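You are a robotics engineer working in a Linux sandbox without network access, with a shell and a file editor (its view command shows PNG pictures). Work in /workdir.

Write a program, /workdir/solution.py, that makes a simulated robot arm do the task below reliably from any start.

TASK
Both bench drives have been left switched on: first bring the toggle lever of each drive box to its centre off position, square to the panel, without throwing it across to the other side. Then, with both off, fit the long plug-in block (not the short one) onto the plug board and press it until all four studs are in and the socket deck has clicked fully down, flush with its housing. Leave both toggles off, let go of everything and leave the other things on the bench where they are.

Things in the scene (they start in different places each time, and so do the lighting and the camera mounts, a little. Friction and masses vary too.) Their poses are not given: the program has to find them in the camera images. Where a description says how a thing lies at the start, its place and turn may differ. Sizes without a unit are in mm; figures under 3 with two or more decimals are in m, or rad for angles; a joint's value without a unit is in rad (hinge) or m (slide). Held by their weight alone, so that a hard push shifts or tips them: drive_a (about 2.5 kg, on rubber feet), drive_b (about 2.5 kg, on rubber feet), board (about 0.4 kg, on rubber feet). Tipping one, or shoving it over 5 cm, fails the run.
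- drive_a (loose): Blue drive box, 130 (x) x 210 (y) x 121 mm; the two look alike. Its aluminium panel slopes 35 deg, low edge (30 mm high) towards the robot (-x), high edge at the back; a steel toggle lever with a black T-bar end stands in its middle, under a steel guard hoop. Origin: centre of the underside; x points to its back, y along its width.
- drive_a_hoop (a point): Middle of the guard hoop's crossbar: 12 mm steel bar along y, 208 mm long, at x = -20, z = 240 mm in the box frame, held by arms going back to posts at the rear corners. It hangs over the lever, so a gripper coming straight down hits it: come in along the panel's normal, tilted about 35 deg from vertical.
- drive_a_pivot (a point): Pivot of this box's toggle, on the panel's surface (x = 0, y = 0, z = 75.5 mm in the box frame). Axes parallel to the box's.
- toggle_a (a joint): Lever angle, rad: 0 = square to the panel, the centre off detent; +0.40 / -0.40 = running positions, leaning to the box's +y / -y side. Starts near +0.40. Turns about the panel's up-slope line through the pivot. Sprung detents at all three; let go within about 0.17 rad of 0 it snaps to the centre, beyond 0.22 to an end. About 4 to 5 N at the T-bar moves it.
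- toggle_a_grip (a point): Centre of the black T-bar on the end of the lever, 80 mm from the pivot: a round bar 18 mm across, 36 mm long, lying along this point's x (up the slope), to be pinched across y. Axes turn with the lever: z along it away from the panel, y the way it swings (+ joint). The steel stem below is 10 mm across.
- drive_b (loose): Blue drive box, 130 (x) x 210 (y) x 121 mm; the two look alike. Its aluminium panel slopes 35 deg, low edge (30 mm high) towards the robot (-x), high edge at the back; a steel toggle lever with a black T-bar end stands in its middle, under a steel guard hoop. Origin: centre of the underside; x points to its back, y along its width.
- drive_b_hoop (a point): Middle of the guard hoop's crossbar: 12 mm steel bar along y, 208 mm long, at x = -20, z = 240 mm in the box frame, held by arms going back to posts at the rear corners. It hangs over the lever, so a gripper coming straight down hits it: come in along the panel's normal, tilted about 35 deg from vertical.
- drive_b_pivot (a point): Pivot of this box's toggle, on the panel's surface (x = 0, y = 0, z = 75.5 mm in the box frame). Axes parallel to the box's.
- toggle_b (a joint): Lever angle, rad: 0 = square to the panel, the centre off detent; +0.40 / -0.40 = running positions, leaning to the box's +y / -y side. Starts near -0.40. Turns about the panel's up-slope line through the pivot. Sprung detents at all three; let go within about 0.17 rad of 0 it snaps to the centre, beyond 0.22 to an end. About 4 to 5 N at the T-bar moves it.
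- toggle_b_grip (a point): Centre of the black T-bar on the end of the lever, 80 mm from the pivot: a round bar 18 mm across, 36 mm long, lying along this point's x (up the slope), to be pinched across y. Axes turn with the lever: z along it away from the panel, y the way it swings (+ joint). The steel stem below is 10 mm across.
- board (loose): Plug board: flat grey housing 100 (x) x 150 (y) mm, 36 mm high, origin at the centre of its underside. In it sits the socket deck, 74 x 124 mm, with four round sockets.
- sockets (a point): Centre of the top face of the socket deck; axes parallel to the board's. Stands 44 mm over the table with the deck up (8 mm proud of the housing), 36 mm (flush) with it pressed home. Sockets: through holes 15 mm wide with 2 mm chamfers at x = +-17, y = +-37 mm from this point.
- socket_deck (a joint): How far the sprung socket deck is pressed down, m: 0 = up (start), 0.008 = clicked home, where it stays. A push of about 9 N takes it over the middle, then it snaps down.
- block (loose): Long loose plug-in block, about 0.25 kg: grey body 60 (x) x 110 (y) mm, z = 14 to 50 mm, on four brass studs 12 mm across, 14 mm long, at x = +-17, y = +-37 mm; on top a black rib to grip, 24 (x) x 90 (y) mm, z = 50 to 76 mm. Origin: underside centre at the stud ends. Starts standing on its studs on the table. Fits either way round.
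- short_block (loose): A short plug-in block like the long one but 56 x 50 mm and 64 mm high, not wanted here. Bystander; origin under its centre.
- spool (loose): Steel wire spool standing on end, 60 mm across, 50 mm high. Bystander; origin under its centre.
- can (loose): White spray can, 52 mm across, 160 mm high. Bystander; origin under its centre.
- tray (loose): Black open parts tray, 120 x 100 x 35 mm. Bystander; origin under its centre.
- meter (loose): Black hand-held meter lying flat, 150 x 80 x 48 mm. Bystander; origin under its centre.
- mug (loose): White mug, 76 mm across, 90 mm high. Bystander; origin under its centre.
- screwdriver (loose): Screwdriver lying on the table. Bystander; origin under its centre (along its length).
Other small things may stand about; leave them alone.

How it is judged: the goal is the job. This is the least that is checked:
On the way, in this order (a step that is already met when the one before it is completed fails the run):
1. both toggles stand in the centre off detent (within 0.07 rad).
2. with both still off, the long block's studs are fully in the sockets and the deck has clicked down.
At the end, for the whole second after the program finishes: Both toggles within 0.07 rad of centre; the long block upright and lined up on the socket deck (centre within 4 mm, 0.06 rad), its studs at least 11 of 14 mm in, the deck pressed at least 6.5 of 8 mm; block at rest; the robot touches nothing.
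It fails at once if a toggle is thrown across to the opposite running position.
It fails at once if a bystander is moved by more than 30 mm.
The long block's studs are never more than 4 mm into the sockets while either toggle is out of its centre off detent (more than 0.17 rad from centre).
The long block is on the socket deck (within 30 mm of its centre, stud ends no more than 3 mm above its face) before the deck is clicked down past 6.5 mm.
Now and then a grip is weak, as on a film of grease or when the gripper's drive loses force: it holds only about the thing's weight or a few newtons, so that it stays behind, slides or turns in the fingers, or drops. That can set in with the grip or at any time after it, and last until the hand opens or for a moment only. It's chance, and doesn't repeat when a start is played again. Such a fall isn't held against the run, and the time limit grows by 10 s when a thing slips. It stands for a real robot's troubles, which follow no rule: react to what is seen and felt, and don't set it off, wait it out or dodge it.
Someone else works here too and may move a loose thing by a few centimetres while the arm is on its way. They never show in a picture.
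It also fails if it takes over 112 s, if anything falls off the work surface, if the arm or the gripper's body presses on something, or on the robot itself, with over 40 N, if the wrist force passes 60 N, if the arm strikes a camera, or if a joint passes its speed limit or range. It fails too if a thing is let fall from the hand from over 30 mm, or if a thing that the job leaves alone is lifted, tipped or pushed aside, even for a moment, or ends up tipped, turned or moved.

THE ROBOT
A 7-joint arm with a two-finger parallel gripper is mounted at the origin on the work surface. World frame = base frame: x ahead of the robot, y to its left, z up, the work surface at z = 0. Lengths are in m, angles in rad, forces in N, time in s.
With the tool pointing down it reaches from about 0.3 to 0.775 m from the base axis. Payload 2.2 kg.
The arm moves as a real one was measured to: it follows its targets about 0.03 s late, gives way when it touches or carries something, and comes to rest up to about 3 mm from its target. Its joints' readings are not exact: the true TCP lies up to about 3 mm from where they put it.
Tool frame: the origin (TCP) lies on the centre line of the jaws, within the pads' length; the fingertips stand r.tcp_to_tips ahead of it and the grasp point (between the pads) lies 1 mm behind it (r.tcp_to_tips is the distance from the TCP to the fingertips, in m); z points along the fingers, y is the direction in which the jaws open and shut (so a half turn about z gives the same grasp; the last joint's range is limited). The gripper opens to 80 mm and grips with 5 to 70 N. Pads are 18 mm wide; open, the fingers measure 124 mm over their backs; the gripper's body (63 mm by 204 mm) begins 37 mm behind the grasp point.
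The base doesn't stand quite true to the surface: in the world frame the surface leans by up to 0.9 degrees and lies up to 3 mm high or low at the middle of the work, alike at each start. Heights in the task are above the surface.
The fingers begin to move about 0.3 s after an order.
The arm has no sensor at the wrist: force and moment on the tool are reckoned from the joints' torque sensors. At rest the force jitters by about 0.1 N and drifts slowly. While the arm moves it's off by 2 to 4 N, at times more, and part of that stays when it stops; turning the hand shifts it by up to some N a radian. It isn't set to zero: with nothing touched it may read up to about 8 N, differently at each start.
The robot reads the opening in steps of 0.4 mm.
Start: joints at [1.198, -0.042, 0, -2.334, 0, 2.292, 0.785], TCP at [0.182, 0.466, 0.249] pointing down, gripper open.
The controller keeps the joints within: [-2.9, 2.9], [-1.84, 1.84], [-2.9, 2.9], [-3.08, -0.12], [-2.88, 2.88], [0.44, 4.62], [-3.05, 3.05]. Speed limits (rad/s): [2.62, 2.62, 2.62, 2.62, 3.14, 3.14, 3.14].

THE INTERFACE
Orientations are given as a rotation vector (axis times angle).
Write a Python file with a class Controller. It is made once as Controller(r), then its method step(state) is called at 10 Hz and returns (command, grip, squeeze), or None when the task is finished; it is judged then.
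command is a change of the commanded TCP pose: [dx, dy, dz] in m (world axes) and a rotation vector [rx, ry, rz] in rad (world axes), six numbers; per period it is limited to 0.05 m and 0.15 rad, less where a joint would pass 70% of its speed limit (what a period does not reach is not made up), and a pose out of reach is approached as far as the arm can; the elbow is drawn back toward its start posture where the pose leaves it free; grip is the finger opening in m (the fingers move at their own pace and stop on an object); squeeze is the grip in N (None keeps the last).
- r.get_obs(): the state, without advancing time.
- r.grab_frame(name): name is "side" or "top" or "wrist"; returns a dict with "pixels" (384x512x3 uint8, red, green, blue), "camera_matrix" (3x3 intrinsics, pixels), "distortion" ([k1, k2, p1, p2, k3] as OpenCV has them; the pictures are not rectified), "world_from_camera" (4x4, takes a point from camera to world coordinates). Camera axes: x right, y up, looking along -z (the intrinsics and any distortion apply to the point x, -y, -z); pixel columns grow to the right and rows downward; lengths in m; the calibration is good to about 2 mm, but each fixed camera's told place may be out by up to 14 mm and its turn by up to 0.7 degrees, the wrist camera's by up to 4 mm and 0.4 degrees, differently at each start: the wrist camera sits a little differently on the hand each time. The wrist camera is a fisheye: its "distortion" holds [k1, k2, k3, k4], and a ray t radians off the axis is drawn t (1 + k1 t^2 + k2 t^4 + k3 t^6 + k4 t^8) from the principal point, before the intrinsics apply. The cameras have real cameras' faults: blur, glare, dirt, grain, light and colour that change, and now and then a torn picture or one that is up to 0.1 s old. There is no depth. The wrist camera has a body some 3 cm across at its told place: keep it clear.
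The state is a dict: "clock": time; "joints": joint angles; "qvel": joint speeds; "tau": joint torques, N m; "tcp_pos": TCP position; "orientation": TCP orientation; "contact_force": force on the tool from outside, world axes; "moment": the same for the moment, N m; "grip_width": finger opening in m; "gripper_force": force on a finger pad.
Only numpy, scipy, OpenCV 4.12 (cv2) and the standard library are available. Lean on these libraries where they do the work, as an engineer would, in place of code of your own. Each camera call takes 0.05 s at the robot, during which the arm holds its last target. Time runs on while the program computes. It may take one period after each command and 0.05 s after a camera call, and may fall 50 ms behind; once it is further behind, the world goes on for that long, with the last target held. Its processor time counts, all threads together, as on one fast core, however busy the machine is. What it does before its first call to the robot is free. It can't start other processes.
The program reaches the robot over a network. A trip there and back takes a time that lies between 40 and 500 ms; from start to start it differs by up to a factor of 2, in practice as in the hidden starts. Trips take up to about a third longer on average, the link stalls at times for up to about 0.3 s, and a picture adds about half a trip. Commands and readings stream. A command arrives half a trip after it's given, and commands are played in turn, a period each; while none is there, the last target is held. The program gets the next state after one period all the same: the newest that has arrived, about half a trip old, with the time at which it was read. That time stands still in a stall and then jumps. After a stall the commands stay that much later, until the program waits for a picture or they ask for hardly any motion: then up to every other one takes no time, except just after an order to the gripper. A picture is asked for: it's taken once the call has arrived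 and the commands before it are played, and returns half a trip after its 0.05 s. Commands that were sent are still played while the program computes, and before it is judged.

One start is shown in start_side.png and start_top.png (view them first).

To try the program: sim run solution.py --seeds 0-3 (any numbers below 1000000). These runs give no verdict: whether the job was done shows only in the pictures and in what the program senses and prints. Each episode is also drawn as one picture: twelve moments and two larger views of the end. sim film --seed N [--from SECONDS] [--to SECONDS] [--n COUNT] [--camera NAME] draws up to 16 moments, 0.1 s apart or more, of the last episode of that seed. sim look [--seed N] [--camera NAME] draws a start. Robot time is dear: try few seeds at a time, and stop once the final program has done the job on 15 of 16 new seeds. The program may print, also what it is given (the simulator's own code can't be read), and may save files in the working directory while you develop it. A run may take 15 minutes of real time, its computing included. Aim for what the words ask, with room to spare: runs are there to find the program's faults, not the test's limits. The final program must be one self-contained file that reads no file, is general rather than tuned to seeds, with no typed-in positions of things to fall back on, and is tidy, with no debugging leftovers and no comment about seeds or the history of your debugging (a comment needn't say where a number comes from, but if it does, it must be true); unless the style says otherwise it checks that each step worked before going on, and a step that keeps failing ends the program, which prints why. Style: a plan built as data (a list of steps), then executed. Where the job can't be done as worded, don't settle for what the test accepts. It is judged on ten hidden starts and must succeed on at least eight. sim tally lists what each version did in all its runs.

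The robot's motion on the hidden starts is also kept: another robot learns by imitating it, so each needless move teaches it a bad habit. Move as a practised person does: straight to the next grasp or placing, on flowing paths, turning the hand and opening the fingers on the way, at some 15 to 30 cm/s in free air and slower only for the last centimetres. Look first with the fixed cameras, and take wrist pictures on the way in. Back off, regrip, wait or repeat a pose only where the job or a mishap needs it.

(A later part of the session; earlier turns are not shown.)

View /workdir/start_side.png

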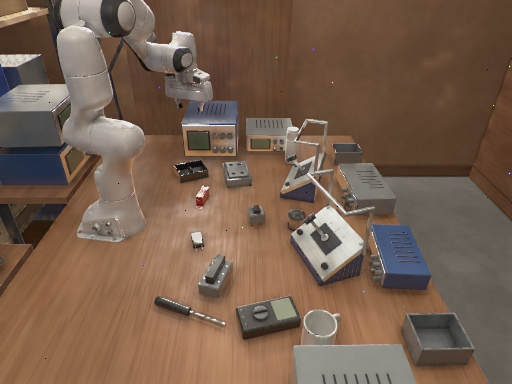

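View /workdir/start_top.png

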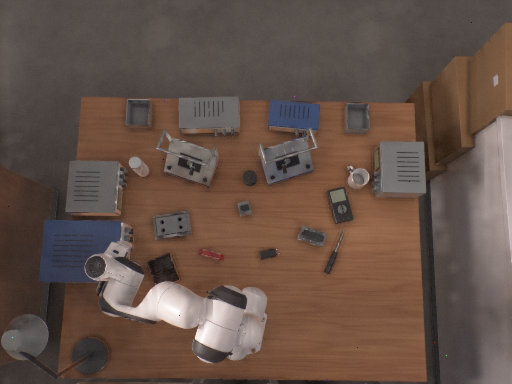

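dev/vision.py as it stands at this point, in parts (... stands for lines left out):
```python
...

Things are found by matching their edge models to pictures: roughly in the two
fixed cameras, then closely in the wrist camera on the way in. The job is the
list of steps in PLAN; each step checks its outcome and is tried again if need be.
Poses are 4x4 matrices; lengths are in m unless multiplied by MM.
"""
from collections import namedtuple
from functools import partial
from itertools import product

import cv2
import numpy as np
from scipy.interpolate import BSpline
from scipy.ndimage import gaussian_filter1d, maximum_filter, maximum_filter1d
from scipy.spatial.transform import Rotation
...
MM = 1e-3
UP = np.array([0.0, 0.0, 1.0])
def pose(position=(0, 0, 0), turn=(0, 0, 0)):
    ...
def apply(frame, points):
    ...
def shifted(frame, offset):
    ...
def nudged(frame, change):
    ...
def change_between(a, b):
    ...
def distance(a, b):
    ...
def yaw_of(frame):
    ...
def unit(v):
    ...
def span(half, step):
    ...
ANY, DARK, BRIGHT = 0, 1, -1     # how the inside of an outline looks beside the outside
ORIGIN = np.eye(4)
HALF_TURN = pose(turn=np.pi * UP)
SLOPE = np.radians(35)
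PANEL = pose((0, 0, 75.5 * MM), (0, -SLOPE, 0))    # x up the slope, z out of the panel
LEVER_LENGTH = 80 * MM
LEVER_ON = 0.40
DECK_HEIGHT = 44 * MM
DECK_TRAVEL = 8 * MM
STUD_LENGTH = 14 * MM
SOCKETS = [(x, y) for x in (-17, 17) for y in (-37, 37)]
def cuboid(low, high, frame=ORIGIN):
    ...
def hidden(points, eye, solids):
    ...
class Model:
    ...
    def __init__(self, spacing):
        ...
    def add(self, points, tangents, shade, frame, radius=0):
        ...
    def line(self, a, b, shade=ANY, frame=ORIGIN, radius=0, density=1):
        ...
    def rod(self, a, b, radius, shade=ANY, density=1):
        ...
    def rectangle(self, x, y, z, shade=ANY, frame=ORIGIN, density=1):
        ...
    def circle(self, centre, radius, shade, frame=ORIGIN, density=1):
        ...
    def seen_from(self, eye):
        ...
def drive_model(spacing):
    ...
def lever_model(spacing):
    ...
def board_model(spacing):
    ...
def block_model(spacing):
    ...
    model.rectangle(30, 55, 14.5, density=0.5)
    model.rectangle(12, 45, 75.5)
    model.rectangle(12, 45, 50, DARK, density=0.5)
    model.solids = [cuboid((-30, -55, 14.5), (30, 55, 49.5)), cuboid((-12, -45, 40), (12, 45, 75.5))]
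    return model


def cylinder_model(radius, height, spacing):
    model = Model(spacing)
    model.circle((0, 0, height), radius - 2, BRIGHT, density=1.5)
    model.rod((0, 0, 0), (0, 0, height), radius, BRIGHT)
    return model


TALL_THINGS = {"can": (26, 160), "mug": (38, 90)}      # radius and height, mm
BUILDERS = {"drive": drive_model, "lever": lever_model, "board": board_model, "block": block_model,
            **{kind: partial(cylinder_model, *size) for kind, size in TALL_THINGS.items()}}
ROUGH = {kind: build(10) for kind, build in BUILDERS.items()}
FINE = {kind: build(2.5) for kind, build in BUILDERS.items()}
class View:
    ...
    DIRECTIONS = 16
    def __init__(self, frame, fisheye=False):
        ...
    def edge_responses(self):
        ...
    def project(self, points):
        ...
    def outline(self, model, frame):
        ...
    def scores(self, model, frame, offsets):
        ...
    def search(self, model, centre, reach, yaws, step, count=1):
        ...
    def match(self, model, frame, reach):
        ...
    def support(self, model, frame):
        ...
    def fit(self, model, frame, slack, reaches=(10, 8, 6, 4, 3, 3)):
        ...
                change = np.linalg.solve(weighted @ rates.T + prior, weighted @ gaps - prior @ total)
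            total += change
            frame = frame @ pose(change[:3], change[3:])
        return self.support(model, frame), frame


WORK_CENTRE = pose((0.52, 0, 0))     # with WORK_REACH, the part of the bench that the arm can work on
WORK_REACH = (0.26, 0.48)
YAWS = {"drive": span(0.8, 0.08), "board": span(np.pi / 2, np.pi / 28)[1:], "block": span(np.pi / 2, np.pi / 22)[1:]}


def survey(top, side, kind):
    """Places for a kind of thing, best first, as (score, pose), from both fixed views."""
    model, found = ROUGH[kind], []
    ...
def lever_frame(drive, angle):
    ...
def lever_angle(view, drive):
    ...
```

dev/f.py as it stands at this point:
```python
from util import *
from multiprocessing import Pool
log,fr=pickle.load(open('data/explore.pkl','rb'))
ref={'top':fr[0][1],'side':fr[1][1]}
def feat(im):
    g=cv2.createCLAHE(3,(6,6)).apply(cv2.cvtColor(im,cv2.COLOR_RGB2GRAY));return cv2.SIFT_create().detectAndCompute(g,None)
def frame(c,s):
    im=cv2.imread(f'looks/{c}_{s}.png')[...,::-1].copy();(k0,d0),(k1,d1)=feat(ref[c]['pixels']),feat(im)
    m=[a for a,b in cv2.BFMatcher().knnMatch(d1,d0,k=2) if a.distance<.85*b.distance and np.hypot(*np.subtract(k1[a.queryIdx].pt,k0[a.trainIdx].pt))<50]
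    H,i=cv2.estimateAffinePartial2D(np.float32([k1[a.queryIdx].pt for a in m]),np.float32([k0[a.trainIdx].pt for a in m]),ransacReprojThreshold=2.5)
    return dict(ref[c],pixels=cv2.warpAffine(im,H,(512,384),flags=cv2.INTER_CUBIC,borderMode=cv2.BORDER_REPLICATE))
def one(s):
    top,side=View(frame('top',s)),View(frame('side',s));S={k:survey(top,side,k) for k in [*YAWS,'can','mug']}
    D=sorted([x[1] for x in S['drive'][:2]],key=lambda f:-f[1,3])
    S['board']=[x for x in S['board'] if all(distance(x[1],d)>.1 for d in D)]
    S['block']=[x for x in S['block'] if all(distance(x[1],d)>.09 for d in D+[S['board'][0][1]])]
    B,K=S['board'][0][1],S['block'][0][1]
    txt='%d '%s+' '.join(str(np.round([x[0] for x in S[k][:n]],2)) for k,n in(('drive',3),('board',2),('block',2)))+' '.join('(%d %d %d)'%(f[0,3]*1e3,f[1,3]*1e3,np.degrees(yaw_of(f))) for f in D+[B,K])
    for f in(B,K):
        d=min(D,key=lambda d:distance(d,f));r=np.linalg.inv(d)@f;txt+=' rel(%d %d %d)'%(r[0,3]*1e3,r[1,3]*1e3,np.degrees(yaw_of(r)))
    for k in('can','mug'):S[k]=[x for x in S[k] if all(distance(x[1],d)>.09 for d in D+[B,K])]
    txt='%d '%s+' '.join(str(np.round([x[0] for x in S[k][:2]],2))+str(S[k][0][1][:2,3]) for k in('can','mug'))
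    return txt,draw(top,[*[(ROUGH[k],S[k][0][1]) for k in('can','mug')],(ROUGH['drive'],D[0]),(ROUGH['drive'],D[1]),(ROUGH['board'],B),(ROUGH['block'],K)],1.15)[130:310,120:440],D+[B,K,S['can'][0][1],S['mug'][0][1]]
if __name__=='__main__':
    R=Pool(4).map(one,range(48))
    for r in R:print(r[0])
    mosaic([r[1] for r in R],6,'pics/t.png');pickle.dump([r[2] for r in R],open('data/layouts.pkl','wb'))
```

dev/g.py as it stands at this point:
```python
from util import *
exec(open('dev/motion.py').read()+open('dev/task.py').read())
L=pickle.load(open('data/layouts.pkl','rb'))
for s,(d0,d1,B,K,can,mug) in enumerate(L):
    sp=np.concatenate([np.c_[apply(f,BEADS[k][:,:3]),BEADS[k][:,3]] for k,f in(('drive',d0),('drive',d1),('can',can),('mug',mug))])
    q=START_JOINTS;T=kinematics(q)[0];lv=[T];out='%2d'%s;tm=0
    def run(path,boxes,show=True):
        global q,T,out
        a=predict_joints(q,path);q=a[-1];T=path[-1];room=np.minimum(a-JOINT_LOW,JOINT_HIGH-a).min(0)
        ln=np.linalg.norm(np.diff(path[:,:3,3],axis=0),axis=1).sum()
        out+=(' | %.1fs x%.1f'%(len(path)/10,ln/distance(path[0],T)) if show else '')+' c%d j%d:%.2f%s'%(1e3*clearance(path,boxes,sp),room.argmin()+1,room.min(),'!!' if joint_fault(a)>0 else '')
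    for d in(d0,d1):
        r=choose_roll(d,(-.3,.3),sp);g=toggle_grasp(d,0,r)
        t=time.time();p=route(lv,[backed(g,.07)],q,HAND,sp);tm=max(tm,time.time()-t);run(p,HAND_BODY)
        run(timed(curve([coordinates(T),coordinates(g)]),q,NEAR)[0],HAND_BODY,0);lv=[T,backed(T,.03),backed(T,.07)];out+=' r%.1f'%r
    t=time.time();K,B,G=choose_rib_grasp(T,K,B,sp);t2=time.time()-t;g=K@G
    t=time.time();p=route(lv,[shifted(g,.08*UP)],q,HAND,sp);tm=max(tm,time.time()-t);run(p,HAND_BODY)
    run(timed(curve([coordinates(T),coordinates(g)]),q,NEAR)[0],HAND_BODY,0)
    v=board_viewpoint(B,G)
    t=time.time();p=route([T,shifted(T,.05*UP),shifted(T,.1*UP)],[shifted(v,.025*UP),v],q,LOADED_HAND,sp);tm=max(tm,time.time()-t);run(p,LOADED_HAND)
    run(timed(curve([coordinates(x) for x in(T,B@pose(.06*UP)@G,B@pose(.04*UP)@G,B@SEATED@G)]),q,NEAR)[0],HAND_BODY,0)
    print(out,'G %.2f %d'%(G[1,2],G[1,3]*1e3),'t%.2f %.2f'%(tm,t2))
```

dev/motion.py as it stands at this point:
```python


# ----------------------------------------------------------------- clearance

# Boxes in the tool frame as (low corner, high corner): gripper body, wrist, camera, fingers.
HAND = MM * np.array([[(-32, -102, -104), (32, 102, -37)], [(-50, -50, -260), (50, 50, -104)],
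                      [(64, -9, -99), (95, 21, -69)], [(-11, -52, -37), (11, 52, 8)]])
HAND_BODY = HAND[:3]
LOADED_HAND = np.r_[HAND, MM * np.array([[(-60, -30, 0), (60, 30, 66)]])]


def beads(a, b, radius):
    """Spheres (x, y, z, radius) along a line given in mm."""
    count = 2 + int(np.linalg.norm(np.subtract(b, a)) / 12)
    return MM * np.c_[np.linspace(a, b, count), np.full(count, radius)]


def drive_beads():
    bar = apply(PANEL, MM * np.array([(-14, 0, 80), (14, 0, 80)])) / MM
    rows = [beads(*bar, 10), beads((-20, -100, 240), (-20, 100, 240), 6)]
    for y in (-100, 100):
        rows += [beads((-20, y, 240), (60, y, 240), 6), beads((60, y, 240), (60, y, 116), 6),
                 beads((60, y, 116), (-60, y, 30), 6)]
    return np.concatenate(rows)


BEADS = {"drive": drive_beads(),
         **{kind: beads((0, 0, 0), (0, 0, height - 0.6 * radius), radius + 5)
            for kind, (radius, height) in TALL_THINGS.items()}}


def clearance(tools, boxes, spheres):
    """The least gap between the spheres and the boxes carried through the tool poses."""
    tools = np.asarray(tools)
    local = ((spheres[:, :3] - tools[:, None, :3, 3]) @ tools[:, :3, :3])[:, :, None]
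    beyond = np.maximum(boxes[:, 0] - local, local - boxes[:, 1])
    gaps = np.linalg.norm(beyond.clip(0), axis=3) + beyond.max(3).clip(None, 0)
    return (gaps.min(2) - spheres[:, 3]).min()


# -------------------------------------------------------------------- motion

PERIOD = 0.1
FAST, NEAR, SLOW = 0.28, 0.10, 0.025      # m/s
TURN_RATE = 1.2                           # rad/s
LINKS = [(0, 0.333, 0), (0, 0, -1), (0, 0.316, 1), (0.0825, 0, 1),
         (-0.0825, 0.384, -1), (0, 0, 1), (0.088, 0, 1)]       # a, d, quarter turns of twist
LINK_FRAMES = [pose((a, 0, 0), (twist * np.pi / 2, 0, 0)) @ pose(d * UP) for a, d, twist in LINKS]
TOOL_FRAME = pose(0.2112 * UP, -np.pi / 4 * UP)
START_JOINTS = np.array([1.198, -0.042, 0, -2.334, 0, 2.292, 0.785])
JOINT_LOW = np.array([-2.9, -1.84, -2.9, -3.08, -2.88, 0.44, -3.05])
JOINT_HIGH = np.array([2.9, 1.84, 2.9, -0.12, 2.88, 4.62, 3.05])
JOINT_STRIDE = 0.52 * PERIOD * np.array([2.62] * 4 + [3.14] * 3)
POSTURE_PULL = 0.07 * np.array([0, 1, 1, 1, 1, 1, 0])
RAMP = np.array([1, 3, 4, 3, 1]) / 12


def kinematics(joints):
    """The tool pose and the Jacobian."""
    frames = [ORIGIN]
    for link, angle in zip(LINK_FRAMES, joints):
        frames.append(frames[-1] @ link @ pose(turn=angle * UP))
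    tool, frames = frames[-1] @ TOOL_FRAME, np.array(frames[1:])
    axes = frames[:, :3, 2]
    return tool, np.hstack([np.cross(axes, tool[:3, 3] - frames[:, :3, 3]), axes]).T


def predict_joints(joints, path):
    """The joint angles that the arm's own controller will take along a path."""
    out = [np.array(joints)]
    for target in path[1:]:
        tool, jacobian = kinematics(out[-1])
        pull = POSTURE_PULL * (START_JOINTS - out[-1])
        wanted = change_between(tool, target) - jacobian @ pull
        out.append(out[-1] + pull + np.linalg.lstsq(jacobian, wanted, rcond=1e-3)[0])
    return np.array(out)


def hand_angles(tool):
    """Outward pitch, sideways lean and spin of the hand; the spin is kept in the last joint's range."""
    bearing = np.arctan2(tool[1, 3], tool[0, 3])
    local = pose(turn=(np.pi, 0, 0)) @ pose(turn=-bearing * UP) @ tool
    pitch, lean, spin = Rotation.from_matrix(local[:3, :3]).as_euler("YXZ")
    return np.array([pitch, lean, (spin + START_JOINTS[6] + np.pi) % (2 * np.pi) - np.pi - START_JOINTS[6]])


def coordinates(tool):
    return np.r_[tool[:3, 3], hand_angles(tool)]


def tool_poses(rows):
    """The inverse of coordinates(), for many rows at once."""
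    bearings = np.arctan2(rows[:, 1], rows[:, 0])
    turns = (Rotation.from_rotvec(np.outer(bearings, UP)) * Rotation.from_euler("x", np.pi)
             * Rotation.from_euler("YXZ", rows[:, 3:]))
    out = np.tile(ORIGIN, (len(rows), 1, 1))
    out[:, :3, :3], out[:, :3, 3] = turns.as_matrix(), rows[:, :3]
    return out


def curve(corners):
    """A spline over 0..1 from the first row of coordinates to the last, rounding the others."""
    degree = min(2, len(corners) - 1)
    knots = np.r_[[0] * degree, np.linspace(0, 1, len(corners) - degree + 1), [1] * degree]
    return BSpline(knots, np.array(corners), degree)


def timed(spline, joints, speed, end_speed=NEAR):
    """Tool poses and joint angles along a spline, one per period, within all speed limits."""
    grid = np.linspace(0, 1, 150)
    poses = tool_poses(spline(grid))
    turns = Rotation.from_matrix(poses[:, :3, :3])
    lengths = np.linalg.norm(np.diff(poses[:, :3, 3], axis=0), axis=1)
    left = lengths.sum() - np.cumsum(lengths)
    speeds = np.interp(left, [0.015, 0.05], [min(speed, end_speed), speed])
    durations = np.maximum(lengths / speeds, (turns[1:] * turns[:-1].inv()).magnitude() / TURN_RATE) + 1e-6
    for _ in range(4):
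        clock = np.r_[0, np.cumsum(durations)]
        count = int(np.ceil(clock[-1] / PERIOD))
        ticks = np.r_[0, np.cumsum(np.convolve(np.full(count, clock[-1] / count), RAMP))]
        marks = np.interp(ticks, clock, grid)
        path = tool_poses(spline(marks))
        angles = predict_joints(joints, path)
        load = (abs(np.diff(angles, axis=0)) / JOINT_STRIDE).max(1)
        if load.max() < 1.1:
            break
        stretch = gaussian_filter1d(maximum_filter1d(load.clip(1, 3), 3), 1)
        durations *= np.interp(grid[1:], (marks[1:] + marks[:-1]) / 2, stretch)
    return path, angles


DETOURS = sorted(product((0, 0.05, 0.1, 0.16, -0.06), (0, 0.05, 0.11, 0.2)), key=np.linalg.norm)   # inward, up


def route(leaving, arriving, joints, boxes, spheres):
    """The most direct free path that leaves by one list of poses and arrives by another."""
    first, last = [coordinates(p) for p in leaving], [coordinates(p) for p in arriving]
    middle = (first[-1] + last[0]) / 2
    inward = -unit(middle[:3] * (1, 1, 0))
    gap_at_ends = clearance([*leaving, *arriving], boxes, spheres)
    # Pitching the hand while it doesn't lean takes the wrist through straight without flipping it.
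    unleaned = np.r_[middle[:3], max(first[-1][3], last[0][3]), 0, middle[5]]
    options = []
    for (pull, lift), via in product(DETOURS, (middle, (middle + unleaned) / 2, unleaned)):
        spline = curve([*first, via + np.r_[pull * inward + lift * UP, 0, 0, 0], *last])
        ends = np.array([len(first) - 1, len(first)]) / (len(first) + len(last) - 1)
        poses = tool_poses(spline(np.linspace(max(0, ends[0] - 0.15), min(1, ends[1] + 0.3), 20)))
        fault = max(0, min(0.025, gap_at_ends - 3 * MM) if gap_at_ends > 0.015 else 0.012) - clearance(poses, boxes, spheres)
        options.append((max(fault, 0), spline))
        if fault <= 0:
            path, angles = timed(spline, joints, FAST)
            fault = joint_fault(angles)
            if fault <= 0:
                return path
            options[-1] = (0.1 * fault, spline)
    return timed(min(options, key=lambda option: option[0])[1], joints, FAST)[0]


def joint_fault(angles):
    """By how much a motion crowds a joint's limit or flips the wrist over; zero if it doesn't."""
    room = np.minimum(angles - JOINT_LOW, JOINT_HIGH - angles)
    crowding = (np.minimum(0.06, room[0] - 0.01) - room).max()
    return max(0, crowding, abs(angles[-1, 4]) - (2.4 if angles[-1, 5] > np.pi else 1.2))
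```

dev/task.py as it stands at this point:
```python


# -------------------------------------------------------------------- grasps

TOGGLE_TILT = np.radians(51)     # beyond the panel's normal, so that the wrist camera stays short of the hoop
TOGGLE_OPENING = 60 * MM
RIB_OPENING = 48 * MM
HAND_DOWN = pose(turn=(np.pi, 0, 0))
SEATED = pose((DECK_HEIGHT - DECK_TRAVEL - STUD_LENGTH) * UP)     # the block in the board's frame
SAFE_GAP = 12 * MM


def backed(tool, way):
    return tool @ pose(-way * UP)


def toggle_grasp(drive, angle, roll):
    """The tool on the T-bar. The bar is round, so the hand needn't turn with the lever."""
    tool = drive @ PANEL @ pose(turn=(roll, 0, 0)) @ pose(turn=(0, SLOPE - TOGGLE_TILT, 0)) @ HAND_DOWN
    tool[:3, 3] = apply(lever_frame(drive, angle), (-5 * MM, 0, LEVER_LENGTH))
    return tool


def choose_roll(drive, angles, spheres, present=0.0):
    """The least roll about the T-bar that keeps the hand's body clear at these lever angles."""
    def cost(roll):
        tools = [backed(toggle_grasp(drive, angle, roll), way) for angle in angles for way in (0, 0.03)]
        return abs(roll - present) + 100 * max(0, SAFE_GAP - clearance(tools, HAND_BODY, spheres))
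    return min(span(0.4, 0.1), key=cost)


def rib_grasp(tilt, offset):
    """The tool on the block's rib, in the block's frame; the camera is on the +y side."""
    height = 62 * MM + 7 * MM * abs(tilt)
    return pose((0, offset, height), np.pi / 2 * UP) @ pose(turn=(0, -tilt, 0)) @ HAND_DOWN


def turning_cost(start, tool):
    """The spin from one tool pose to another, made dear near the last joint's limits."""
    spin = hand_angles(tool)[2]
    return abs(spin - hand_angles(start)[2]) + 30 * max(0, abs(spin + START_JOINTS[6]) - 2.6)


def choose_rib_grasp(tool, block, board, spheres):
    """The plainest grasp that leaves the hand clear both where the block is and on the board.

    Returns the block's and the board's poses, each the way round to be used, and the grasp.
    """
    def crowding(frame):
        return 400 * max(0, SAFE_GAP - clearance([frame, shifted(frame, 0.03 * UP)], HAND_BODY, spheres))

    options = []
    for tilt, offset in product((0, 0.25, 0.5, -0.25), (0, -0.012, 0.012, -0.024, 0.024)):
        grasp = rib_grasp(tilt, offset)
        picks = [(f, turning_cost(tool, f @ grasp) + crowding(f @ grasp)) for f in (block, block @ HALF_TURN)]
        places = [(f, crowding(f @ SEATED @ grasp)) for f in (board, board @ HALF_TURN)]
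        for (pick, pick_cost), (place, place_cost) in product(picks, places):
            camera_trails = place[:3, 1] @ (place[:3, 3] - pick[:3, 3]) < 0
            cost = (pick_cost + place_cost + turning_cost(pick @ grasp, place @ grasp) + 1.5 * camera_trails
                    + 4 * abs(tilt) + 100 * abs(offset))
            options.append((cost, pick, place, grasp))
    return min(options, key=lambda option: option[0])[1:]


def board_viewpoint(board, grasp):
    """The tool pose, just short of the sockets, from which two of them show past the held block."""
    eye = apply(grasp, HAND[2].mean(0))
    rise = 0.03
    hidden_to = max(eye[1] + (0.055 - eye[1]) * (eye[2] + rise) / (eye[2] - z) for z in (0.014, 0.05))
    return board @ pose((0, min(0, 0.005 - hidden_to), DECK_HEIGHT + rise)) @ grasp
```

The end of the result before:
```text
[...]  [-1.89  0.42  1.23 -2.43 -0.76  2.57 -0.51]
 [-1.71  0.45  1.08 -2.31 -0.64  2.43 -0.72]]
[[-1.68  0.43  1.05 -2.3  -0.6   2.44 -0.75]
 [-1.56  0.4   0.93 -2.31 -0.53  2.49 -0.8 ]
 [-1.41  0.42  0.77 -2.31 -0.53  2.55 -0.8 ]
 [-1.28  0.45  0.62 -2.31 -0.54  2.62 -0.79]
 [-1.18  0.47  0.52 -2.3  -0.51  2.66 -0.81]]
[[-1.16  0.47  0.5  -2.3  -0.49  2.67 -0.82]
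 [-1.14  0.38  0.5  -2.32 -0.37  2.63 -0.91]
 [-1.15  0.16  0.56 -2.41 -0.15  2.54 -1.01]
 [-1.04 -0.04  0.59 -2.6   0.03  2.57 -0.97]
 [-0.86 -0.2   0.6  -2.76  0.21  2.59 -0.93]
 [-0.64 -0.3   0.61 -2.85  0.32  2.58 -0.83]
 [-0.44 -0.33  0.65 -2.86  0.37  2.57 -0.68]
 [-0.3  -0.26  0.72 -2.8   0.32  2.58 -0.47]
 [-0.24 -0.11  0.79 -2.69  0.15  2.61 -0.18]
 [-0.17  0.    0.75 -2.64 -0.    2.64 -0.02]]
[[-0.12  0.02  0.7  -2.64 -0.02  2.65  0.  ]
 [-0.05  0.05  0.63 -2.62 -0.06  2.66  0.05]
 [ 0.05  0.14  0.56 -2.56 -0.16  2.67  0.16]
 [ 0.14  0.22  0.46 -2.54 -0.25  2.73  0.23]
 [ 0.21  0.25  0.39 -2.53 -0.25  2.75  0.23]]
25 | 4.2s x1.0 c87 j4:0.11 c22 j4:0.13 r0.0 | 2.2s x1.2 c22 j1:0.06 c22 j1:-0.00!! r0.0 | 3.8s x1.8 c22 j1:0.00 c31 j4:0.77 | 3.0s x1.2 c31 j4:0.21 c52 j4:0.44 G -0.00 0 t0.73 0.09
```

```bash
cd /workdir; python3 - <<'E'
s=open('dev/vision.py').read()
a=s.index('def cylinder_model');b=s.index('ROUGH =')
s=s[:a]+'''def can_model(spacing):
    model = Model(spacing)
    model.circle((0, 0, 160), 22, BRIGHT, density=1.2)
    model.circle((0, 0, 0), 26, ANY, density=1.2)
    model.rod((0, 0, 0), (0, 0, 135), 26, BRIGHT, density=0.5)
    model.rod((0, 0, 5), (0, 0, 140), 26, ANY, density=0.5)
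    model.solids = [cuboid((-18, -18, 0), (18, 18, 159), pose(turn=turn * UP)) for turn in (0, 0.5, 1)]
    return model


BUILDERS = {"drive": drive_model, "lever": lever_model, "board": board_model, "block": block_model, "can": can_model}
'''+s[b:]
s=s.replace("(0.26, 0.48)","(0.26, 0.54)").replace("from functools import partial\n","")
open('dev/vision.py','w').write(s)
s=open('dev/f.py').read().replace("'can','mug'","'can',").replace("120:440","110:440")
open('dev/f.py','w').write(s)
s=open('dev/g.py').read().replace(",('mug',mug)","").replace(",mug","").replace("q,LOADED_HAND,sp)","q,LOADED_HAND,sp)")
open('dev/g.py','w').write(s)
s=open('dev/motion.py').read()
a=s.index('BEADS =');b=s.index('def clearance')
s=s[:a]+'BEADS = {"drive": drive_beads(), "can": beads((0, 0, 60), (0, 0, 138), 30)}\n\n\n'+s[b:]
a=s.index('def hand_angles');b=s.index('def curve')
s=s[:a]+'''def coordinates(tool):
    """A tool pose as radius, bearing and height, and the hand's outward pitch, sideways lean and spin.

    The spin is counted within the last joint's range, so that paths turn the way round that it can.
    """
    x, y, z = tool[:3, 3]
    bearing = np.arctan2(y, x)
    local = HAND_DOWN @ pose(turn=-bearing * UP) @ tool
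    pitch, lean, spin = Rotation.from_matrix(local[:3, :3]).as_euler("YXZ")
    spin = (spin + START_JOINTS[6] + np.pi) % (2 * np.pi) - np.pi - START_JOINTS[6]
    return np.array([np.hypot(x, y), bearing, z, pitch, lean, spin])


def tool_poses(rows):
    """The inverse of coordinates(), for many rows at once."""
    bearings = Rotation.from_rotvec(np.outer(rows[:, 1], UP))
    out = np.tile(ORIGIN, (len(rows), 1, 1))
    out[:, :3, :3] = bearings.as_matrix() @ HAND_DOWN[:3, :3] @ Rotation.from_euler("YXZ", rows[:, 3:]).as_matrix()
    out[:, :3, 3] = bearings.apply(rows[:, :3] * (1, 0, 1))
    return out


'''+s[b:]
s=s.replace("PERIOD = 0.1\n","PERIOD = 0.1\nHAND_DOWN = pose(turn=(np.pi, 0, 0))\n")
a=s.index('DETOURS =')
s=s[:a]+'''# Changes to a path's middle point, the mildest first: radius, height, and the share of its lean taken out.
DETOURS = sorted(product((0, -0.05, 0.05, -0.1, 0.1, -0.16), (0, 0.05, 0.11, 0.2), (0, 1)),
                 key=lambda detour: np.hypot(detour[0], 1.2 * detour[1]) + 0.03 * detour[2])


def joint_fault(angles):
    """By how much a motion crowds a joint's limit or flips the shoulder or wrist; zero if it doesn't."""
    room = np.minimum(angles - JOINT_LOW, JOINT_HIGH - angles)
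    crowding = (np.minimum(0.06, room[0] - 0.01) - room).max()
    end = angles[-1]
    if end[5] < np.pi:
        return max(0, crowding, abs(end[4]) - 1.2)
    return max(0, crowding, abs(end[4]) - 2.4, -end[1], abs(end[2]) - 1.6)


def route(leaving, arriving, joints, boxes, spheres):
    """The most direct free path that leaves by one list of poses and arrives by another."""
    first, last = [coordinates(p) for p in leaving], [coordinates(p) for p in arriving]
    middle = (first[-1] + last[0]) / 2
    pitch = max(first[-1][3], last[0][3])
    if pitch < 0.5:      # an upright hand goes straight; a pitched one swings round the base to give its wrist room
        middle[0] *= np.cos((first[-1][1] - last[0][1]) / 2)
    wanted_gap = np.clip(clearance([*leaving, *arriving], boxes, spheres) - 3 * MM, 0, 0.025)
    options = []
    for outward, lift, unlean in DETOURS:
        # Pitching the hand while it doesn't lean takes the wrist through straight without flipping it.
        via = middle + (outward, 0, lift, unlean * (pitch - middle[3]), -unlean * middle[4], 0)
        spline = curve([*first, via, *last])
        shortfall = wanted_gap - clearance(tool_poses(spline(np.linspace(0, 1, 24))), boxes, spheres)
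        if shortfall > 0:
            options.append((1000 + shortfall, spline, None))
            continue
        path, angles = timed(spline, joints, FAST)
        direct = max(distance(path[0], path[-1]) / FAST, np.linalg.norm(first[0][3:] - last[-1][3:]) / TURN_RATE)
        delay = len(path) * PERIOD - direct + 100 * joint_fault(angles)
        options.append((delay + 5 * np.hypot(outward, lift), spline, path))
        tried = sum(option[2] is not None for option in options)
        if delay < 1.5 or tried >= 12 or (tried >= 4 and min(option[0] for option in options) < 4):
            break
    _, spline, path = min(options, key=lambda option: option[0])
    return timed(spline, joints, FAST)[0] if path is None else path
'''
s=s.replace("if load.max() < 1.1:","if load.max() < 1.1 or joint_fault(angles) > 0.5:")
open('dev/motion.py','w').write(s)
s=open('dev/task.py').read().replace("HAND_DOWN = pose(turn=(np.pi, 0, 0))\n","").replace("hand_angles(tool)[2]","coordinates(tool)[5]").replace("hand_angles(start)[2]","coordinates(start)[5]")
open('dev/task.py','w').write(s)
E
python3 dev/f.py | paste - - -; python3 dev/g.py
```

```text
multiprocessing.pool.RemoteTraceback: 
"""
Traceback (most recent call last):
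  File "/workdir/dev/f.py", line 23, in one
    return txt,draw(top,[*[(ROUGH[k],S[k][0][1]) for k in('can',)],(ROUGH['drive'],D[0]),(ROUGH['drive'],D[1]),(ROUGH['board'],B),(ROUGH['block'],K)],1.15)[130:310,110:440],D+[B,K,S['can'][0][1],S['mug'][0][1]]
                                                                                                                                                                                                   ~^^^^^^^
KeyError: 'mug'
"""

The above exception was the direct cause of the following exception:

Traceback (most recent call last):
  File "/workdir/dev/f.py", line 25, in <module>
    R=Pool(4).map(one,range(48))
KeyError: 'mug'
Traceback (most recent call last):
  File "/workdir/dev/g.py", line 4, in <module>
    for s,(d0,d1,B,K,can) in enumerate(L):
          ^^^^^^^^^^^^^^^
ValueError: too many values to unpack (expected 5)
```

```bash
cd /workdir; sed -i "s/,S\['mug'\]\[0\]\[1\]//" dev/f.py; python3 dev/f.py | paste - - -; python3 dev/g.py
```

```text
0 [0.51 0.31][0.596 0.475]	1 [0.34 0.27][0.57  0.471]	2 [0.59 0.28][0.554 0.483]
3 [0.44 0.28][0.611 0.454]	4 [0.58 0.22][0.513 0.454]	5 [0.49 0.26][0.585 0.488]
6 [0.55 0.26][0.558 0.482]	7 [0.66 0.28][0.48 0.48]	8 [0.5  0.32][0.597 0.488]
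9 [0.43 0.3 ][0.565 0.455]	10 [0.65 0.27][0.567 0.47 ]	11 [0.55 0.34][0.55  0.483]
12 [0.34 0.33][ 0.504 -0.355]	13 [0.45 0.28][0.529 0.485]	14 [0.38 0.27][0.593 0.447]
15 [0.46 0.27][0.561 0.482]	16 [0.47 0.31][0.539 0.49 ]	17 [0.54 0.25][0.555 0.467]
18 [0.26 0.25][ 0.692 -0.005]	19 [0.51 0.38][0.621 0.488]	20 [0.6  0.24][0.54  0.483]
21 [0.43 0.25][0.613 0.451]	22 [0.49 0.22][0.559 0.478]	23 [0.5  0.26][0.568 0.447]
24 [0.62 0.38][0.519 0.49 ]	25 [0.43 0.26][0.514 0.467]	26 [0.39 0.3 ][0.592 0.431]
27 [0.6  0.23][0.575 0.46 ]	28 [0.58 0.24][0.554 0.491]	29 [0.68 0.24][0.53  0.446]
30 [0.47 0.29][0.518 0.472]	31 [0.47 0.36][0.59  0.433]	32 [0.55 0.28][0.504 0.485]
33 [0.51 0.3 ][0.578 0.418]	34 [0.65 0.28][0.52  0.446]	35 [0.42 0.25][0.546 0.475]
36 [0.47 0.28][0.605 0.493]	37 [0.6  0.22][0.539 0.475]	38 [0.51 0.28][0.559 0.488]
39 [0.49 0.23][0.551 0.47 ]	40 [0.42 0.23][0.623 0.472]	41 [0.49 0.27][0.567 0.45 ]
42 [0.42 0.24][0.509 0.433]	43 [0.5  0.29][0.614 0.48 ]	44 [0.64 0.34][0.567 0.442]
45 [0.53 0.21][0.709 0.346]	46 [0.65 0.26][0.493 0.423]	47 [0.54 0.38][0.599 0.483]
 0 | 3.3s x1.1 c84 j4:0.51 c22 j4:0.51 r0.0 | 2.9s x1.1 c-8 j4:0.53 c22 j6:0.67 r0.0 | 1.9s x1.3 c-15 j7:-0.73!! c22 j7:-0.73 | 2.8s x1.3 c24 j7:-0.65!! c16 j5:0.38 G -0.00 0 t0.28 0.07
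 1 | 2.0s x1.1 c78 j7:-0.12!! c22 j7:-0.24!! r0.0 | 3.7s x1.1 c-17 j7:-0.40!! c22 j6:0.78 r0.0 | 1.9s x1.1 c22 j5:0.18!! c83 j5:0.21 | 3.3s x1.2 c27 j6:0.23 c12 j6:0.19 G -0.25 0 t0.21 0.07
 2 | 2.7s x1.1 c60 j4:0.65 c22 j4:0.81 r0.0 | 3.0s x1.1 c9 j4:0.71 c22 j6:0.77 r0.0 | 3.8s x1.2 c22 j5:0.41!! c59 j5:0.42 | 2.3s x1.2 c44 j5:0.42 c27 j6:0.45 G -0.00 0 t0.29 0.07
 3 | 3.1s x1.1 c72 j4:0.46 c22 j4:0.46 r0.0 | 2.8s x1.1 c22 j4:0.47 c22 j4:0.62 r0.0 | 3.1s x1.2 c22 j4:0.58 c54 j4:0.66 | 2.1s x1.3 c42 j4:0.57 c15 j4:0.61 G -0.00 0 t0.19 0.07
 4 | 3.0s x1.1 c87 j4:0.63 c22 j4:0.63 r0.0 | 2.6s x1.1 c22 j4:0.59 c22 j4:0.70 r0.0 | 3.0s x1.1 c-10 j4:0.60 c-2 j2:1.16 | 3.5s x1.2 c-3 j4:0.44 c4 j4:0.91 G -0.25 24 t0.23 0.07
 5 | 2.8s x1.1 c87 j4:0.64 c22 j4:0.78 r0.0 | 2.8s x1.1 c15 j4:0.62 c22 j4:0.65 r0.0 | 5.0s x1.1 c22 j4:0.56 c19 j4:0.64 | 2.4s x1.2 c19 j4:0.48 c94 j4:0.53 G -0.00 0 t0.28 0.07
 6 | 3.7s x1.1 c87 j4:0.55 c22 j4:0.56 r0.0 | 2.5s x1.1 c-10 j4:0.54 c22 j6:0.62 r0.0 | 2.6s x1.2 c-4 j7:0.21!! c67 j7:0.24 | 3.0s x1.4 c62 j7:-1.08!! c62 j7:-1.10!! G -0.00 0 t0.29 0.07
 7 | 3.2s x1.1 c75 j4:0.49 c22 j4:0.49 r0.0 | 2.6s x1.1 c22 j4:0.51 c22 j4:0.68 r0.0 | 1.9s x1.1 c22 j4:0.59 c70 j4:0.65 | 2.7s x1.3 c55 j4:0.57 c21 j4:0.59 G -0.00 0 t0.18 0.07
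 8 | 2.6s x1.0 c87 j4:0.63 c22 j4:0.71 r0.0 | 3.1s x1.1 c-18 j4:0.64 c22 j6:0.72 r0.0 | 2.6s x1.1 c22 j7:-0.14!! c99 j7:-0.13 | 3.0s x1.2 c54 j7:0.01!! c33 j5:0.43 G -0.00 0 t0.29 0.06
 9 | 2.3s x1.1 c74 j7:-0.07!! c22 j7:-0.15!! r0.0 | 3.2s x1.1 c-2 j7:-0.31!! c22 j5:0.76 r0.0 | 2.8s x1.1 c15 j7:-1.06!! c49 j7:-1.05 | 2.9s x1.2 c37 j7:-1.08!! c36 j7:-1.10!! G -0.00 0 t0.31 0.07
10 | 3.6s x1.1 c87 j4:0.60 c22 j4:0.67 r0.0 | 2.8s x1.1 c-9 j6:0.51 c22 j6:0.51 r0.0 | 1.3s x1.1 c22 j6:0.59 c87 j6:0.71 | 2.4s x1.2 c27 j5:0.64 c14 j6:0.64 G 0.48 0 t0.21 0.07
11 | 3.2s x1.1 c72 j4:0.58 c9 j4:0.69 r0.4 | 2.5s x1.1 c9 j4:0.32 c22 j4:0.32 r0.0 | 2.7s x1.1 c22 j4:0.34 c40 j4:0.62 | 3.0s x1.2 c22 j4:0.34 c23 j4:0.50 G -0.00 0 t0.20 0.07
12 | 2.1s x1.0 c87 j4:0.16!! c22 j4:0.29!! r0.0 | 2.6s x1.2 c-8 j1:0.12!! c22 j1:0.04!! r0.0 | 2.0s x1.1 c22 j7:-0.78!! c66 j7:-0.78!! | 3.1s x1.5 c31 j7:-0.74!! c12 j6:0.17!! G -0.25 0 t0.36 0.07
13 | 3.9s x1.1 c72 j4:0.57 c9 j4:0.64 r0.4 | 2.4s x1.1 c-2 j4:0.34 c22 j4:0.34 r0.0 | 2.5s x1.2 c22 j4:0.36 c111 j4:0.74 | 2.8s x1.2 c23 j4:0.44 c40 j4:0.50 G -0.00 0 t0.21 0.07
14 | 3.9s x1.1 c87 j4:0.58 c22 j4:0.61 r0.0 | 2.5s x1.2 c18 j4:0.61 c22 j6:0.78 r0.0 | 2.1s x1.2 c22 j7:0.18!! c31 j7:0.18 | 2.2s x1.3 c20 j7:0.29 c13 j6:0.40 G -0.00 12 t0.21 0.07
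15 | 2.7s x1.1 c67 j7:0.04!! c22 j7:-0.03!! r0.0 | 3.1s x1.1 c-6 j7:-1.12!! c22 j7:-1.12!! r0.0 | 1.9s x1.2 c22 j7:-1.01!! c26 j7:-0.70 | 3.1s x1.2 c26 j7:-0.42!! c60 j5:0.33 G -0.00 0 t0.37 0.07
16 | 3.6s x1.1 c68 j4:0.47 c22 j4:0.47 r0.0 | 2.3s x1.1 c22 j4:0.49 c22 j4:0.63 r0.0 | 2.2s x1.1 c22 j4:0.44 c62 j4:0.45 | 1.6s x1.5 c62 j4:0.45 c69 j4:0.53 G -0.00 0 t0.26 0.07
17 | 2.8s x1.0 c87 j4:0.54 c22 j4:0.56 r0.0 | 2.9s x1.1 c-22 j4:0.46 c22 j6:0.57 r0.0 | 1.7s x1.2 c22 j7:0.40!! c32 j7:0.40 | 2.5s x1.3 c29 j5:0.29 c114 j5:0.50 G 0.25 0 t0.18 0.07
18 | 2.7s x1.1 c87 j7:0.09!! c22 j7:0.03!! r0.0 | 2.8s x1.2 c-24 j7:-0.60!! c22 j7:-0.44!! r0.0 | 2.9s x1.1 c22 j7:0.17 c91 j4:0.71 | 2.7s x1.2 c38 j4:0.55 c42 j4:0.63 G -0.00 0 t0.44 0.07
19 | 2.5s x1.1 c87 j7:0.03!! c22 j7:-0.05!! r0.0 | 2.1s x1.2 c-8 j7:-0.85!! c22 j7:-0.52!! r0.0 | 1.8s x1.1 c22 j1:-0.67!! c132 j1:0.03 | 3.1s x1.2 c30 j4:0.47 c51 j4:0.69 G -0.00 0 t0.31 0.07
20 | 2.4s x1.1 c87 j7:-0.05!! c22 j7:-0.14!! r0.0 | 2.8s x1.1 c0 j7:-1.59!! c22 j7:-1.57!! r0.0 | 1.5s x1.2 c22 j7:-3.39!! c45 j7:-3.38!! | 3.0s x1.4 c29 j7:-2.73!! c29 j5:-1.91!! G -0.00 0 t0.39 0.07
21 | 2.4s x1.1 c87 j7:-0.09!! c22 j7:-0.18!! r0.0 | 2.2s x1.3 c-14 j7:-1.54!! c22 j7:-1.53!! r0.0 | 2.1s x1.2 c22 j5:-2.96!! c49 j5:-2.78!! | 3.4s x1.3 c23 j5:-2.24!! c99 j7:-2.15!! G -0.00 0 t0.46 0.07
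22 | 3.2s x1.1 c83 j4:0.55 c22 j4:0.55 r0.0 | 2.4s x1.1 c22 j4:0.54 c22 j4:0.73 r0.0 | 3.3s x1.1 c22 j4:0.54 c69 j4:0.55 | 3.6s x1.2 c57 j4:0.47 c44 j4:0.58 G -0.00 0 t0.20 0.07
23 | 2.3s x1.0 c87 j7:-0.21!! c22 j7:-0.25!! r0.0 | 2.6s x1.1 c22 j7:-0.86!! c22 j7:-0.82!! r0.0 | 3.2s x1.1 c3 j7:-0.20 c3 j4:0.68 | 2.4s x1.2 c4 j4:0.60 c40 j4:0.69 G -0.00 0 t0.22 0.07
24 | 2.4s x1.1 c58 j7:-0.02!! c22 j7:-0.10!! r0.0 | 3.6s x1.1 c-15 j7:-0.29!! c22 j5:0.70 r0.0 | 2.8s x1.1 c22 j4:0.67 c24 j4:0.68 | 2.8s x1.3 c25 j4:0.48 c99 j4:0.48 G -0.00 0 t0.40 0.07
25 | 2.3s x1.0 c87 j4:0.09!! c22 j4:0.12!! r0.0 | 2.2s x1.2 c4 j1:0.07!! c22 j1:-0.00!! r0.0 | 2.1s x1.2 c22 j1:-0.06!! c31 j1:-0.06!! | 3.1s x1.2 c31 j1:-0.06!! c52 j6:0.33!! G -0.00 0 t0.37 0.07
26 | 2.9s x1.1 c86 j4:0.71 c22 j4:0.71 r0.0 | 2.3s x1.1 c22 j4:0.49 c22 j4:0.49 r0.0 | 2.4s x1.1 c22 j4:0.51 c27 j4:0.86 | 2.9s x1.2 c27 j4:0.55 c55 j4:0.61 G -0.00 0 t0.17 0.07
27 | 2.6s x1.1 c40 j7:0.42 c22 j7:0.42 r0.0 | 2.6s x1.2 c-3 j7:0.52 c22 j6:0.75 r0.0 | 2.8s x1.1 c22 j4:0.63 c150 j4:0.68 | 3.2s x1.1 c45 j4:0.52 c55 j4:0.86 G -0.00 0 t0.21 0.07
28 | 2.8s x1.1 c86 j4:0.63 c22 j4:0.63 r0.0 | 2.6s x1.1 c-19 j4:0.36 c22 j6:0.47 r0.0 | 1.8s x1.1 c22 j5:0.31!! c69 j5:0.35 | 3.3s x1.2 c24 j5:0.32 c51 j6:0.47 G -0.00 0 t0.17 0.07
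29 | 3.2s x1.0 c63 j4:0.30 c22 j4:0.32 r0.0 | 2.1s x1.1 c22 j4:0.34 c22 j4:0.67 r0.0 | 3.0s x1.1 c-13 j4:0.60 c60 j4:0.71 | 3.1s x1.2 c32 j4:0.22 c86 j4:0.63 G -0.00 0 t0.17 0.07
30 | 3.0s x1.0 c85 j4:0.48 c22 j4:0.50 r0.0 | 2.8s x1.1 c22 j4:0.47 c22 j4:0.49 r0.0 | 2.7s x1.3 c-11 j4:0.49 c17 j4:0.88 | 3.0s x1.2 c17 j4:0.49 c80 j4:0.49 G -0.00 0 t0.18 0.07
31 | 3.8s x1.1 c74 j4:0.45 c22 j4:0.45 r0.0 | 2.6s x1.1 c-1 j4:0.46 c22 j6:0.66 r0.0 | 2.1s x1.2 c22 j7:-1.03!! c63 j7:-1.03 | 3.0s x1.5 c57 j7:-0.88!! c45 j5:0.29 G -0.00 0 t0.28 0.07
32 | 2.3s x1.0 c87 j4:0.23!! c22 j4:0.30!! r0.0 | 2.1s x1.2 c-9 j4:0.34!! c22 j1:0.26!! r0.0 | 2.1s x1.2 c22 j7:-1.10!! c57 j7:-1.10!! | 3.6s x1.3 c30 j7:-1.07!! c28 j6:0.30!! G -0.00 0 t0.39 0.07
33 | 3.7s x1.1 c59 j4:0.56 c22 j4:0.56 r0.0 | 2.7s x1.1 c22 j4:0.47 c22 j4:0.47 r0.0 | 1.6s x1.2 c22 j4:0.45 c18 j4:0.62 | 2.7s x1.2 c18 j4:0.39 c93 j4:0.48 G -0.00 0 t0.18 0.07
34 | 2.9s x1.1 c68 j4:0.69 c22 j4:0.68 r0.0 | 2.7s x1.1 c22 j4:0.66 c22 j4:0.75 r0.0 | 1.8s x1.2 c22 j4:0.70 c44 j4:0.85 | 3.0s x1.3 c30 j4:0.43 c109 j4:0.43 G -0.00 0 t0.19 0.07
35 | 2.4s x1.1 c87 j7:-0.09!! c22 j7:-0.19!! r0.0 | 2.7s x1.2 c-19 j7:-1.57!! c22 j7:-1.57!! r0.0 | 3.1s x1.1 c-16 j7:-3.99!! c25 j7:-3.84!! | 3.4s x1.5 c18 j7:-4.45!! c35 j7:-4.45!! G -0.00 0 t0.38 0.07
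36 | 2.3s x1.1 c87 j7:-0.11!! c22 j7:-0.21!! r0.0 | 2.3s x1.2 c-17 j7:-1.58!! c22 j7:-1.58!! r0.0 | 2.1s x1.1 c22 j5:-3.10!! c54 j5:-3.04!! | 3.1s x1.6 c24 j5:-2.40!! c23 j7:-1.95!! G -0.00 0 t0.33 0.07
37 | 2.4s x1.1 c56 j7:0.03!! c22 j7:-0.04!! r0.0 | 2.4s x1.2 c-12 j7:-1.00!! c22 j7:-0.92!! r0.0 | 4.6s x1.1 c-16 j7:-0.10 c57 j4:0.73 | 2.9s x1.2 c39 j4:0.38 c18 j4:0.78 G -0.00 0 t0.29 0.07
38 | 2.9s x1.1 c73 j4:0.62 c17 j4:0.75 r0.2 | 3.2s x1.1 c0 j4:0.53 c22 j4:0.53 r0.0 | 1.8s x1.3 c12 j4:0.53 c12 j4:1.05 | 3.0s x1.2 c13 j4:0.68 c7 j4:1.20 G -0.25 24 t0.18 0.07
39 | 2.4s x1.1 c70 j7:0.00!! c22 j7:-0.07!! r0.0 | 2.6s x1.2 c-8 j7:-1.49!! c22 j7:-1.49!! r0.0 | 3.1s x1.1 c-13 j7:-1.44!! c50 j5:0.20 | 2.5s x1.3 c36 j5:0.39 c40 j5:0.56 G -0.00 0 t0.28 0.07
40 | 2.8s x1.0 c81 j4:0.45 c22 j4:0.47 r0.0 | 2.5s x1.1 c-4 j4:0.48 c22 j6:0.76 r0.0 | 2.7s x1.2 c15 j7:0.12!! c67 j7:0.15 | 3.1s x1.3 c67 j7:-1.20!! c84 j7:-1.21!! G -0.00 0 t0.29 0.07
41 | 3.1s x1.1 c56 j7:0.58 c22 j7:0.74 r0.0 | 2.6s x1.1 c18 j4:0.65 c22 j6:0.71 r0.0 | 2.6s x1.1 c22 j7:-71.53!! c94 j7:-79.95!! | 2.9s x1.3 c12 j7:-83.75!! c20 j7:-82.43!! G -0.00 0 t0.29 0.07
42 | 2.4s x1.0 c87 j4:0.56 c22 j4:0.62 r0.0 | 2.5s x1.1 c22 j4:0.62 c22 j4:0.75 r0.0 | 2.7s x1.1 c22 j7:0.60 c13 j7:0.55 | 2.3s x1.2 c13 j7:0.53 c61 j7:0.53 G 0.25 0 t0.20 0.07
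43 | 2.9s x1.1 c87 j4:0.62 c22 j4:0.74 r0.0 | 2.4s x1.1 c22 j4:0.28 c22 j4:0.28 r0.0 | 1.8s x1.2 c22 j5:-3.20!! c61 j1:-14.76!! | 3.3s x1.2 c30 j7:-10.53!! c17 j2:-8.72!! G -0.25 24 t0.38 0.07
44 | 3.3s x1.1 c66 j4:0.55 c22 j4:0.55 r0.0 | 2.1s x1.1 c-2 j4:0.52 c22 j4:0.59 r0.0 | 2.7s x1.1 c17 j4:0.57 c67 j4:0.76 | 2.6s x1.2 c55 j4:0.37 c61 j4:0.37 G -0.00 0 t0.18 0.07
45 | 2.0s x1.1 c84 j7:-0.06!! c22 j7:-0.15!! r0.0 | 2.7s x1.2 c-18 j7:-0.62!! c22 j7:-0.50!! r0.0 | 2.8s x1.2 c22 j7:0.04 c32 j4:0.92 | 2.5s x1.3 c32 j4:0.78 c33 j4:0.78 G -0.00 0 t0.20 0.07
46 | 3.8s x1.1 c48 j4:0.63 c-2 j4:0.63 r0.4 | 3.2s x1.1 c-2 j4:0.63 c22 j4:0.71 r0.0 | 2.4s x1.1 c22 j4:0.56 c87 j4:0.58 | 2.7s x1.3 c90 j4:0.42 c110 j4:0.43 G -0.00 0 t0.18 0.07
47 | 2.4s x1.1 c87 j7:-0.08!! c22 j7:-0.16!! r0.0 | 2.5s x1.2 c-15 j7:-1.57!! c22 j7:-1.56!! r0.0 | 1.8s x1.1 c22 j5:-3.07!! c90 j5:-2.97!! | 3.1s x1.3 c29 j5:-2.20!! c60 j7:-2.17!! G -0.00 0 t0.38 0.07
```

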